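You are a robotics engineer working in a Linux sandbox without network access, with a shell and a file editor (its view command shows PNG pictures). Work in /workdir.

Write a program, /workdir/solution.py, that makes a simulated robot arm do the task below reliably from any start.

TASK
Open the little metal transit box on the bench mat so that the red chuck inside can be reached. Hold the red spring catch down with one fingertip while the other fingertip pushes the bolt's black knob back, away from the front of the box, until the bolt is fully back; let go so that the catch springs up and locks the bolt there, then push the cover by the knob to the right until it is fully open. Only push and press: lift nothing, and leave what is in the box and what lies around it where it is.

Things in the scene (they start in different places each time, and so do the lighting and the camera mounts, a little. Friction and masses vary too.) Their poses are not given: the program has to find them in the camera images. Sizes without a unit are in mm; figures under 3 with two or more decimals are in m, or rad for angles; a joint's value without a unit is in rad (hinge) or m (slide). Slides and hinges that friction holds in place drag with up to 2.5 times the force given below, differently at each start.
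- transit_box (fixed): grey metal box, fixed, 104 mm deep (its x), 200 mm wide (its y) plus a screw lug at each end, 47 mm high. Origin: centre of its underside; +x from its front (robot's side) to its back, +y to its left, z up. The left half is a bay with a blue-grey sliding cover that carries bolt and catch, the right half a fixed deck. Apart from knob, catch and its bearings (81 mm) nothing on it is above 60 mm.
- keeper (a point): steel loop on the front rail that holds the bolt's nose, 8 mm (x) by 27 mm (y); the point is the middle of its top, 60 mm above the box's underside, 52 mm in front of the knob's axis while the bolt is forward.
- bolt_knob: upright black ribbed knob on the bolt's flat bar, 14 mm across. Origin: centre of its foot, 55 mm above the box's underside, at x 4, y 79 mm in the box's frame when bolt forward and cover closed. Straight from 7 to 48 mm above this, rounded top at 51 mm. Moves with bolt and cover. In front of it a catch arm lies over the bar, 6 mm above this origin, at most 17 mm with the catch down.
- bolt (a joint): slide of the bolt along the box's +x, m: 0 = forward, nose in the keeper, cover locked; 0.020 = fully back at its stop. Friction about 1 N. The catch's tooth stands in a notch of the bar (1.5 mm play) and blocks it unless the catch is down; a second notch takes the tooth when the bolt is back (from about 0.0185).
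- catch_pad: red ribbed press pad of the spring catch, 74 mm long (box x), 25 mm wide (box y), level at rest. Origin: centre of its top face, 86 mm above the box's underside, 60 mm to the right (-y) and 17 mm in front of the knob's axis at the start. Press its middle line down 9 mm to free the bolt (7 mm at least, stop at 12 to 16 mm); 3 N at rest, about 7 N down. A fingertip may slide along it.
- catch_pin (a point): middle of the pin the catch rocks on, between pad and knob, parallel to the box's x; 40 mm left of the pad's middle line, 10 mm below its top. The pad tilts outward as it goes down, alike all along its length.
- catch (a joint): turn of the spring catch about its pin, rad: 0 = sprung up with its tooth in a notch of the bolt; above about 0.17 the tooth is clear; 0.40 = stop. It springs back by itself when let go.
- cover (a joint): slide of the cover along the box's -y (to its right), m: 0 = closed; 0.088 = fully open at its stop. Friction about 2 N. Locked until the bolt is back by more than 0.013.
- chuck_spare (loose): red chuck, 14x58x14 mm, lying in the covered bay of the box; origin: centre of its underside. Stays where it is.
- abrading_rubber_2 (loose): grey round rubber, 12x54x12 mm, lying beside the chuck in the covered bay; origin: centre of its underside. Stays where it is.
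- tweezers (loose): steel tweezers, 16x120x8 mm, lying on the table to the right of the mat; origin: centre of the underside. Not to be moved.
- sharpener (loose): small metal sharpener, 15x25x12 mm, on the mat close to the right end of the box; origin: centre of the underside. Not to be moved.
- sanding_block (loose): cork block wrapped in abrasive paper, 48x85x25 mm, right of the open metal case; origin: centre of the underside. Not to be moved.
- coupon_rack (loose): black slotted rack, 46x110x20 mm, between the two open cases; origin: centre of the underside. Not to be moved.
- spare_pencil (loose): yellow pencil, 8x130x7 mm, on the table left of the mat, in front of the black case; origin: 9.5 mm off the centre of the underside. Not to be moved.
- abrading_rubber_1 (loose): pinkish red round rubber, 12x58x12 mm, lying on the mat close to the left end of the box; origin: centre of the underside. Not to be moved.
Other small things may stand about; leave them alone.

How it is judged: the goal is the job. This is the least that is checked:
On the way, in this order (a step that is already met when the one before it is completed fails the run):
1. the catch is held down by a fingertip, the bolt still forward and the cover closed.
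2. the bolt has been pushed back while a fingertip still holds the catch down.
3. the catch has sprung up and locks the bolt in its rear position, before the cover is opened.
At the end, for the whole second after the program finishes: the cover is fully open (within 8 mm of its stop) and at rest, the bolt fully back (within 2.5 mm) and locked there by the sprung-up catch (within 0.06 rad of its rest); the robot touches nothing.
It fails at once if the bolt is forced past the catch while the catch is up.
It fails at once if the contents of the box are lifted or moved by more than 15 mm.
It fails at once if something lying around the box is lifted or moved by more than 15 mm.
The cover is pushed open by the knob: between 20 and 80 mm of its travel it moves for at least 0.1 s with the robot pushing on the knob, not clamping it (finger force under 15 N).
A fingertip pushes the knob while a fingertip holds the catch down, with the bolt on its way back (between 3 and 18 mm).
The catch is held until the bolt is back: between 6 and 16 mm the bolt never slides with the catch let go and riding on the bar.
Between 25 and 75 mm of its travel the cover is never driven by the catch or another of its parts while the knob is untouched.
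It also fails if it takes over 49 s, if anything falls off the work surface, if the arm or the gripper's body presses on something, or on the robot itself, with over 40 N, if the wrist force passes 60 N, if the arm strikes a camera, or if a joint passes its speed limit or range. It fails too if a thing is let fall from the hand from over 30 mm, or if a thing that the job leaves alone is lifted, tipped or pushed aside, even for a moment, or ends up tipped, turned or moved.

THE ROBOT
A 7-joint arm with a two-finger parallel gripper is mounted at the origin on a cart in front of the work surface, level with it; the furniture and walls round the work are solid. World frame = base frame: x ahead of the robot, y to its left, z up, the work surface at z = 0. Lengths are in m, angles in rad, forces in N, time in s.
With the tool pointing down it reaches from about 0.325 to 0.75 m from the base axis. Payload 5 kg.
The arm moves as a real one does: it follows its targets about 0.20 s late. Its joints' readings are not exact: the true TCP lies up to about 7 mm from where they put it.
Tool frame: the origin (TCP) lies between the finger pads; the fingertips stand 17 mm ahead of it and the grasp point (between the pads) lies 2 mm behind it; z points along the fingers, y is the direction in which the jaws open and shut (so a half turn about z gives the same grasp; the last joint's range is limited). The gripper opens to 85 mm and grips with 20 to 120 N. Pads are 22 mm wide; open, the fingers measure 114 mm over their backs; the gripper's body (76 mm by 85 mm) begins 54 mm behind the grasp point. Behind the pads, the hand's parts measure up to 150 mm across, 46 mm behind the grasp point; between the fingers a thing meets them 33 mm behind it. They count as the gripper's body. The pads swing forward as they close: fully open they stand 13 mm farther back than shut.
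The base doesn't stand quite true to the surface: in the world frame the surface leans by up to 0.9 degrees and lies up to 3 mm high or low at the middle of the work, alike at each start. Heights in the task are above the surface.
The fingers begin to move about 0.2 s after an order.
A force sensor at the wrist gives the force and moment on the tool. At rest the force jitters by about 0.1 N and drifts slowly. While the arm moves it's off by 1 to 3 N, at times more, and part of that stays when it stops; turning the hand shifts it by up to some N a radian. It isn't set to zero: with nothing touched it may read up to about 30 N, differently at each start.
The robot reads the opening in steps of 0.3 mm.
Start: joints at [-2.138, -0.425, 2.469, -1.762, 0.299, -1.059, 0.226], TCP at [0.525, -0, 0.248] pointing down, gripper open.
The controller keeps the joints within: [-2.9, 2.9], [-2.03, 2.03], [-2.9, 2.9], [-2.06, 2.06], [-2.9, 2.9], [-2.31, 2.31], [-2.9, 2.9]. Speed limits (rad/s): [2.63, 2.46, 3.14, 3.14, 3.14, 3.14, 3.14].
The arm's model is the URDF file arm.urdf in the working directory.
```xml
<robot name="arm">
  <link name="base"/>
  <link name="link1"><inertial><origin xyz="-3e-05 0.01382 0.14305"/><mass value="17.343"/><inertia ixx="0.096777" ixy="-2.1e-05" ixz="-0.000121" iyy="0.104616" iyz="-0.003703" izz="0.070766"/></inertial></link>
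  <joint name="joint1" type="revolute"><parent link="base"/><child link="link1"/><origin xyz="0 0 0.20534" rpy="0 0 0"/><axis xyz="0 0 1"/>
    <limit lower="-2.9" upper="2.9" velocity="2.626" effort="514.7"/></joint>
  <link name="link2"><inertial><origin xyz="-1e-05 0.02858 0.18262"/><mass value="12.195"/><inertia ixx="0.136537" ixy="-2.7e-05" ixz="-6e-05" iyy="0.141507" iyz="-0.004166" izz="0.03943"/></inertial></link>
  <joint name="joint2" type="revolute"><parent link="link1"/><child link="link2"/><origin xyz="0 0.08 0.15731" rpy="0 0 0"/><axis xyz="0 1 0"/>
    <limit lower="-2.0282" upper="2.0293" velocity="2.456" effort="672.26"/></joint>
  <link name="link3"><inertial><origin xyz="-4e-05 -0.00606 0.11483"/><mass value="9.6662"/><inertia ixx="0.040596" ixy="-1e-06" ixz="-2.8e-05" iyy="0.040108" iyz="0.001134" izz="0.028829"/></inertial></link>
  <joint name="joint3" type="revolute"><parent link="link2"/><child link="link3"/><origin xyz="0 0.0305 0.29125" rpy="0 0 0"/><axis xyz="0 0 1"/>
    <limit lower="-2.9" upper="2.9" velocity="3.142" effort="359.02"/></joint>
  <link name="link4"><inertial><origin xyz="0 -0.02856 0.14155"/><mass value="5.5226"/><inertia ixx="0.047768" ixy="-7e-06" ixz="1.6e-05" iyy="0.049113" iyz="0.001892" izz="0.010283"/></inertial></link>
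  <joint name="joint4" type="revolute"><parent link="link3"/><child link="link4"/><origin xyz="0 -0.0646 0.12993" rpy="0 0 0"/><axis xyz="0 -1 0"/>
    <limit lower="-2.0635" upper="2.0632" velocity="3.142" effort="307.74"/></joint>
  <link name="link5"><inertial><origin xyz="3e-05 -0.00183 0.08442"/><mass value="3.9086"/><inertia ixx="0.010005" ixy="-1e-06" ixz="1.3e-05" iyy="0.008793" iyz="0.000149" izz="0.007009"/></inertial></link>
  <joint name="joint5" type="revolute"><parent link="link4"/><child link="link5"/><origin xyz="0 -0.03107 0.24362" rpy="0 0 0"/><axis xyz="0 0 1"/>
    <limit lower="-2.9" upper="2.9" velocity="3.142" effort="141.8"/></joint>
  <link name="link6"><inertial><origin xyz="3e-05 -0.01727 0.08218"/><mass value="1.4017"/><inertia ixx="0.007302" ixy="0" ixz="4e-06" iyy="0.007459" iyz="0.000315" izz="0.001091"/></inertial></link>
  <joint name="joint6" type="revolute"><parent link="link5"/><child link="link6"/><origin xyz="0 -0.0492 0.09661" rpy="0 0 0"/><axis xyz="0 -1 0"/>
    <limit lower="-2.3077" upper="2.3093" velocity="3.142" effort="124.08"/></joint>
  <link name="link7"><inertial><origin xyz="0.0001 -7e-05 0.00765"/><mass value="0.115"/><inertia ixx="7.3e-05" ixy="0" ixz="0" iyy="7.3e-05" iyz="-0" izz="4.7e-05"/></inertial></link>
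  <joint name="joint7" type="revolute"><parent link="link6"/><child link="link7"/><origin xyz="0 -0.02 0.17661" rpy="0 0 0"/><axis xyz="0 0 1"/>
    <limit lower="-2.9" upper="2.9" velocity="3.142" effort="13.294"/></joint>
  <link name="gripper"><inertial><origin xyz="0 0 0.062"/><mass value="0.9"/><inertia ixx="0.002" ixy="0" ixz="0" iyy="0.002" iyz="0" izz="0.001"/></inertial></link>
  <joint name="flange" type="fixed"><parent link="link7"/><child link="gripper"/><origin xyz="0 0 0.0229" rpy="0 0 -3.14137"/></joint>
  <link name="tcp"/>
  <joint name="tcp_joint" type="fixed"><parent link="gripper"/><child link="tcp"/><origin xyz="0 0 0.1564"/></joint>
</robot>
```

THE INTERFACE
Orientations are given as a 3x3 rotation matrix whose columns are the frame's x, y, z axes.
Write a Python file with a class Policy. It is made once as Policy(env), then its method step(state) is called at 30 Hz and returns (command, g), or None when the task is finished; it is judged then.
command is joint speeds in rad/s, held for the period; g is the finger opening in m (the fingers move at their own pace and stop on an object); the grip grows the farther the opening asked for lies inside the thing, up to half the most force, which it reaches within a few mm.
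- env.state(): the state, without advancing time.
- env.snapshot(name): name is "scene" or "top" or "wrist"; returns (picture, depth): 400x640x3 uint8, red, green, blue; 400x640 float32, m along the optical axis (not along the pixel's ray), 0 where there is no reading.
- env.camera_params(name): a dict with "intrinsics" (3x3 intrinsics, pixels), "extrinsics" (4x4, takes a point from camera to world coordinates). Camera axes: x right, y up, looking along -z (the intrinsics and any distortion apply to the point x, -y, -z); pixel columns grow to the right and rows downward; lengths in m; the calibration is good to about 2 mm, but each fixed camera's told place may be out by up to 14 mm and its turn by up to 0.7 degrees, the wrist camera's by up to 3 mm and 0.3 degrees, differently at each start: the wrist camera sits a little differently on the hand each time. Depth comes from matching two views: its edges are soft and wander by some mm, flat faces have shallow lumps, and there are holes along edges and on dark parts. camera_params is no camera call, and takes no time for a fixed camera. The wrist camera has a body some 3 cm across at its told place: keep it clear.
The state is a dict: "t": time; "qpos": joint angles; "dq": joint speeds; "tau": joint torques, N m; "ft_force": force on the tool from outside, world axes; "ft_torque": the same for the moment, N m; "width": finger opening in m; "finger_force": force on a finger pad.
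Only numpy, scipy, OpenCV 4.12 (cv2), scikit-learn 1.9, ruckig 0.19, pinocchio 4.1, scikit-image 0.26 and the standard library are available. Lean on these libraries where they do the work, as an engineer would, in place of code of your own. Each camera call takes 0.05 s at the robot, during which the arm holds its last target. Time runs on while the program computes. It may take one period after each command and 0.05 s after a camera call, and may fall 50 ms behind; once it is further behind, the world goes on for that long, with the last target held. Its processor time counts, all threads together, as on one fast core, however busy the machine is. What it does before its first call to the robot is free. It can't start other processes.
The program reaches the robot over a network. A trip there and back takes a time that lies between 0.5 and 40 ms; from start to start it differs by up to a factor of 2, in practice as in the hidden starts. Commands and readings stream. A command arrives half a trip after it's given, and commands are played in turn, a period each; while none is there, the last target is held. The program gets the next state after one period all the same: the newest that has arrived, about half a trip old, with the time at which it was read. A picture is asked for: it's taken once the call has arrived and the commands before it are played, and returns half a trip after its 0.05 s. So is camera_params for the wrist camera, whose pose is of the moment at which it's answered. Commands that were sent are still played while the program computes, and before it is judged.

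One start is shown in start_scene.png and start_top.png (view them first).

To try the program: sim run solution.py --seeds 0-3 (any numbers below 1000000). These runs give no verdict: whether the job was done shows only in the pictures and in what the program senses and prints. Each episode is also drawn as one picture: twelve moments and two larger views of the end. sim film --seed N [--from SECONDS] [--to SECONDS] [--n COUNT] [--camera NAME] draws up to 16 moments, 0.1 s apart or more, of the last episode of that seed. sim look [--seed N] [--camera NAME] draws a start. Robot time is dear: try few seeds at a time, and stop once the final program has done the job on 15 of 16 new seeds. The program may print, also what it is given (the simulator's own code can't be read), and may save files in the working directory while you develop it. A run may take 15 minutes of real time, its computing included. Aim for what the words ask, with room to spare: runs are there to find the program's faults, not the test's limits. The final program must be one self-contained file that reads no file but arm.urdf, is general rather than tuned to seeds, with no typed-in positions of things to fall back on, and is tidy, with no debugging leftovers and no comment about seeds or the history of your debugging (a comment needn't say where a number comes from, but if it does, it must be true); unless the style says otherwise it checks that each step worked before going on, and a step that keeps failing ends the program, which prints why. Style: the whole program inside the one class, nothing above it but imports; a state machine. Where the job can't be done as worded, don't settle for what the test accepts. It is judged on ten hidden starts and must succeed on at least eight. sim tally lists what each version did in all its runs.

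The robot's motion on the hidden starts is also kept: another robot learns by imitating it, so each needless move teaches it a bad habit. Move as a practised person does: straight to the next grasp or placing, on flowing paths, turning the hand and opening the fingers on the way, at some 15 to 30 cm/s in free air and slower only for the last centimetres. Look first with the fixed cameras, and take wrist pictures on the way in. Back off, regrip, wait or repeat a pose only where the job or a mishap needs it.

View /workdir/start_scene.png

View /workdir/start_top.png

```bash
cd /workdir; ls -la; sim --help; sim run --help; sim look --help; sim film --help; nproc; python -V
```

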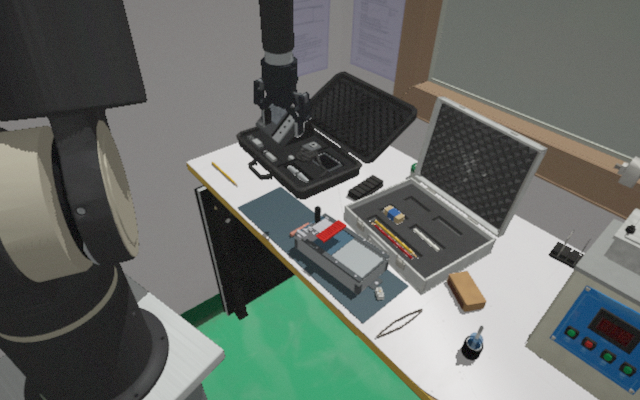

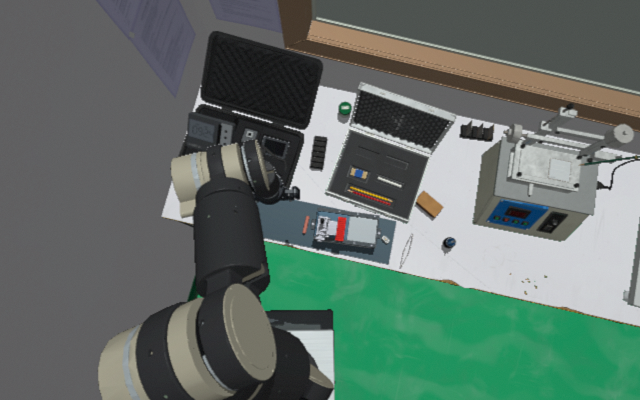

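```text
total 764
drwxr-xr-x  3 agent agent   4096 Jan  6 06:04 .
drwxr-xr-x 23 root  root    4096 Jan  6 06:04 ..
-rw-r--r--  1 agent agent   3500 Jan  1  1970 arm.urdf
drwxr-xr-x  2 agent agent   4096 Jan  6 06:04 pics
-rw-r--r--  1 agent agent 415273 Jan  1  1970 start_scene.png
-rw-r--r--  1 agent agent 345711 Jan  1  1970 start_top.png
usage: sim [-h] {run,look,film,tally} ...

positional arguments:
  {run,look,film,tally}

options:
  -h, --help            show this help message and exit
usage: sim run [-h] [--seeds SEEDS] [--film] program

positional arguments:
  program

options:
  -h, --help     show this help message and exit
  --seeds SEEDS
  --film
usage: sim look [-h] [--seed SEED] [--camera CAMERA]

options:
  -h, --help       show this help message and exit
  --seed SEED
  --camera CAMERA
usage: sim film [-h] [--seed SEED] [--from START] [--to STOP] [--n N]
                [--camera CAMERA]

options:
  -h, --help       show this help message and exit
  --seed SEED
  --from START
  --to STOP
  --n N
  --camera CAMERA
4
Python 3.13.15
```

```bash
cd /workdir; mkdir -p dev; cat > dev/grab.py <<'E'
import numpy as np, pickle, time
class Policy:
    def __init__(s, env):
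        s.env=env
    def step(s, st):
        d={'st':st}
        for n in ['scene','top','wrist']:
            d[n]=s.env.snapshot(n)+(s.env.camera_params(n),)
            print(n,d[n][2], s.env.state()['t'])
        print(st)
        pickle.dump(d,open('/workdir/dev/g_%d.pkl'%int(time.time()*1000),'wb'))
        return None
E
sim run dev/grab.py --seeds 0-3; ls dev pics; sim look --seed 1 --camera wrist; sim tally
```

```text
seed 0: ran (1.47 s)
  peaks (forces smoothed over 0.04 s; joint_speed as a share of its limit): {'wrist_N': 0.02, 'joint_speed': 0.0}
  printed:
    scene {'intrinsics': array([[399.51286522,   0.        , 324.97856077],
           [  0.        , 399.51286522, 198.14753724],
           [  0.        ,   0.        ,   1.        ]]), 'extrinsics': array([[ 0.54175621,  0.54506587, -0.63984639, -0.0943285 ],
           [-0.8401653 ,  0.32856436, -0.43147159, -0.56381155],
           [-0.02494972,  0.77132915,  0.63594721,  0.7110056 ],
           [ 0.        ,  0.        ,  0.        ,  1.        ]])} 0.0583
    top {'intrinsics': array([[451.02729584,   0.        , 323.83855137],
           [  0.        , 451.02729584, 196.35026045],
           [  0.        ,   0.        ,   1.        ]]), 'extrinsics': array([[-3.07017050e-03,  9.86523867e-01, -1.63588611e-01,
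             3.41887650e-01],
           [-9.99930487e-01, -1.16630377e-03,  1.17329108e-02,
            -8.54819924e-02],
           [ 1.13840025e-02,  1.63613261e-01,  9.86458872e-01,
             1.46653808e+00],
           [ 0.00000000e+00,  0.00000000e+00,  0.00000000e+00,
             1.00000000e+00]])} 0.1083
    wrist {'intrinsics': array([[427.17999277,   0.        , 317.68877563],
           [  0.        , 427.17999277, 195.62024824],
           [  0.        ,   0.        ,   1.        ]]), 'extrinsics': array([[-1.00901259e-04,  9.56509260e-01,  2.91701945e-01,
             5.97381809e-01],
           [-9.99999827e-01,  7.27629906e-05, -5.84499757e-04,
             9.66272597e-03],
           [-5.80304536e-04, -2.91701953e-01,  9.56509087e-01,
             3.72118448e-01],
           [ 0.00000000e+00,  0.00000000e+00,  0.00000000e+00,
             1.00000000e+00]])} 0.175
    {'t': 0.0, 'qpos': array([-2.13842929, -0.42533844,  2.4695977 , -1.76269757,  0.29894717,
           -1.05876966,  0.22585438]), 'dq': array([-1.21581820e-03, -5.47979075e-04, -1.04804765e-03, -5.07544615e-05,
            6.49984123e-04,  1.87103546e-03,  1.92279548e-04]), 'tau': array([ 8.00215512e-01,  5.44681567e+01, -1.40297623e+01,  2.35942141e+01,
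           -1.44228618e+00,  2.76183263e-02,  4.12636023e-03]), 'ft_force': array([  6.4218791 ,  12.40150385, -20.77625973]), 'ft_torque': array([ 0.22826657, -0.16064822, -0.02700779]), 'finger_force': 0.0, 'width': 0.08524999999999999}
seed 1: ran (1.53 s, 0.07 s of it while the program computed)
  peaks (forces smoothed over 0.04 s; joint_speed as a share of its limit): {'wrist_N': 0.02, 'joint_speed': 0.0}
  printed:
    scene {'intrinsics': array([[399.51286522,   0.        , 324.97856077],
           [  0.        , 399.51286522, 198.14753724],
           [  0.        ,   0.        ,   1.        ]]), 'extrinsics': array([[ 0.55643211,  0.52015107, -0.64793994, -0.07470478],
           [-0.8308917 ,  0.34975412, -0.43277135, -0.5431405 ],
           [ 0.00151318,  0.77917579,  0.62680363,  0.70577642],
           [ 0.        ,  0.        ,  0.        ,  1.        ]])} 0.125
    top {'intrinsics': array([[451.02729584,   0.        , 323.83855137],
           [  0.        , 451.02729584, 196.35026045],
           [  0.        ,   0.        ,   1.        ]]), 'extrinsics': array([[-0.01883223,  0.98974812, -0.14157683,  0.33175215],
           [-0.99979131, -0.01752059,  0.01050547, -0.09325946],
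           [ 0.00791726,  0.14174513,  0.98987152,  1.45579523],
           [ 0.        ,  0.        ,  0.        ,  1.        ]])} 0.175
    wrist {'intrinsics': array([[427.17999277,   0.        , 317.68877563],
           [  0.        , 427.17999277, 195.62024824],
           [  0.        ,   0.        ,   1.        ]]), 'extrinsics': array([[-1.00914598e-04,  9.56509256e-01,  2.91701959e-01,
             5.97382209e-01],
           [-9.99999827e-01,  7.27494689e-05, -5.84501116e-04,
             9.66724600e-03],
           [-5.80301890e-04, -2.91701968e-01,  9.56509083e-01,
             3.72117544e-01],
           [ 0.00000000e+00,  0.00000000e+00,  0.00000000e+00,
             1.00000000e+00]])} 0.2333
    {'t': 0.0, 'qpos': array([-2.13839439, -0.42530645,  2.46954903, -1.76273231,  0.29895702,
           -1.05867734,  0.22578539]), 'dq': array([-1.03373780e-03, -8.55600462e-05,  1.32754483e-03,  1.02642427e-03,
            8.06283167e-04,  9.25896019e-04,  5.49008244e-04]), 'tau': array([ 8.00816755e-01,  5.44726305e+01, -1.40276116e+01,  2.35995396e+01,
           -1.43830096e+00,  2.93365852e-02,  4.05631230e-03]), 'ft_force': array([  1.86299341, -11.78089728,  -5.35631124]), 'ft_torque': array([-0.03064107,  0.06967734, -0.17833878]), 'finger_force': 0.0, 'width': 0.08524999999999999}
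seed 2: ran (1.47 s)
  peaks (forces smoothed over 0.04 s; joint_speed as a share of its limit): {'wrist_N': 0.02, 'joint_speed': 0.0}
  printed:
    scene {'intrinsics': array([[399.51286522,   0.        , 324.97856077],
           [  0.        , 399.51286522, 198.14753724],
           [  0.        ,   0.        ,   1.        ]]), 'extrinsics': array([[ 0.55738851,  0.52570782, -0.64261134, -0.101556  ],
           [-0.83024244,  0.35660558, -0.42840396, -0.55765939],
           [ 0.00394348,  0.77231065,  0.6352328 ,  0.71161693],
           [ 0.        ,  0.        ,  0.        ,  1.        ]])} 0.0583
    top {'intrinsics': array([[451.02729584,   0.        , 323.83855137],
           [  0.        , 451.02729584, 196.35026045],
           [  0.        ,   0.        ,   1.        ]]), 'extrinsics': array([[-3.03431049e-02,  9.86049609e-01, -1.63662653e-01,
             3.25098707e-01],
           [-9.99539512e-01, -2.98934953e-02,  5.20988108e-03,
            -1.04235224e-01],
           [ 2.44752466e-04,  1.63745372e-01,  9.86502607e-01,
             1.49372350e+00],
           [ 0.00000000e+00,  0.00000000e+00,  0.00000000e+00,
             1.00000000e+00]])} 0.1167
    wrist {'intrinsics': array([[427.17999277,   0.        , 317.68877563],
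           [  0.        , 427.17999277, 195.62024824],
           [  0.        ,   0.        ,   1.        ]]), 'extrinsics': array([[-1.00849907e-04,  9.56509232e-01,  2.91702037e-01,
             5.97380778e-01],
           [-9.99999827e-01,  7.28047934e-05, -5.84460598e-04,
             9.66817482e-03],
           [-5.80279265e-04, -2.91702045e-01,  9.56509059e-01,
             3.72118620e-01],
           [ 0.00000000e+00,  0.00000000e+00,  0.00000000e+00,
             1.00000000e+00]])} 0.175
    {'t': 0.0, 'qpos': array([-2.13834741, -0.42530526,  2.46957148, -1.76270083,  0.29891905,
           -1.05864934,  0.22580865]), 'dq': array([ 0.00080552,  0.00041124,  0.00072936, -0.00095851,  0.00065257,
            0.00029056,  0.00016411]), 'tau': array([ 8.00134803e-01,  5.44685241e+01, -1.40342981e+01,  2.35941653e+01,
           -1.44106053e+00,  2.79219579e-02, -7.12779336e-04]), 'ft_force': array([ -0.47962293,  -4.52363713, -17.8184956 ]), 'ft_torque': array([ 0.3090991 , -0.02631533, -0.00279067]), 'finger_force': 0.0, 'width': 0.08524999999999999}
seed 3: ran (1.47 s)
  peaks (forces smoothed over 0.04 s; joint_speed as a share of its limit): {'wrist_N': 0.02, 'joint_speed': 0.0}
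  printed:
    scene {'intrinsics': array([[399.51286522,   0.        , 324.97856077],
           [  0.        , 399.51286522, 198.14753724],
           [  0.        ,   0.        ,   1.        ]]), 'extrinsics': array([[ 0.59017008,  0.49569468, -0.63717035, -0.08939221],
           [-0.80667015,  0.39275631, -0.44161719, -0.54412936],
           [ 0.03134539,  0.77461556,  0.63165513,  0.71630668],
           [ 0.        ,  0.        ,  0.        ,  1.        ]])} 0.0583
    top {'intrinsics': array([[451.02729584,   0.        , 323.83855137],
           [  0.        , 451.02729584, 196.35026045],
           [  0.        ,   0.        ,   1.        ]]), 'extrinsics': array([[-0.01205183,  0.98891145, -0.14801652,  0.33940712],
           [-0.99987546, -0.0104101 ,  0.01186126, -0.10423041],
           [ 0.01018886,  0.14814104,  0.98891376,  1.4869291 ],
           [ 0.        ,  0.        ,  0.        ,  1.        ]])} 0.1083
    wrist {'intrinsics': array([[427.17999277,   0.        , 317.68877563],
           [  0.        , 427.17999277, 195.62024824],
           [  0.        ,   0.        ,   1.        ]]), 'extrinsics': array([[-1.00901259e-04,  9.56509260e-01,  2.91701945e-01,
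             5.97382646e-01],
           [-9.99999827e-01,  7.27629906e-05, -5.84499757e-04,
             9.66399193e-03],
           [-5.80304536e-04, -2.91701953e-01,  9.56509087e-01,
             3.72117571e-01],
           [ 0.00000000e+00,  0.00000000e+00,  0.00000000e+00,
             1.00000000e+00]])} 0.1667
    {'t': 0.0, 'qpos': array([-2.13838126, -0.42531154,  2.46953662, -1.76270479,  0.299004  ,
           -1.05869573,  0.22581966]), 'dq': array([ 1.55572094e-04,  6.56985083e-04, -2.62558278e-04, -6.68597963e-04,
            4.93226719e-05, -7.76860115e-04,  1.73546403e-06]), 'tau': array([ 8.04676892e-01,  5.44704345e+01, -1.40319623e+01,  2.35900795e+01,
           -1.44117684e+00,  3.05186731e-02,  4.99001688e-03]), 'ft_force': array([ 5.84086473, -0.03954596,  0.5140934 ]), 'ft_torque': array([-0.00341262, -0.08130975,  0.00519472]), 'finger_force': 0.0, 'width': 0.08524999999999999}
4 run
dev:
g_1799215501547.pkl
g_1799215502098.pkl
g_1799215502322.pkl
g_1799215502801.pkl
grab.py

pics:
picture: /workdir/pics/look_1.png
version 1, dev/grab.py: 4 runs, on seeds 0-3; peak wrist force 0 N, highest fall 0 mm, largest shift of a thing to be left alone 0 mm
The program as it stands hasn't run.
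```

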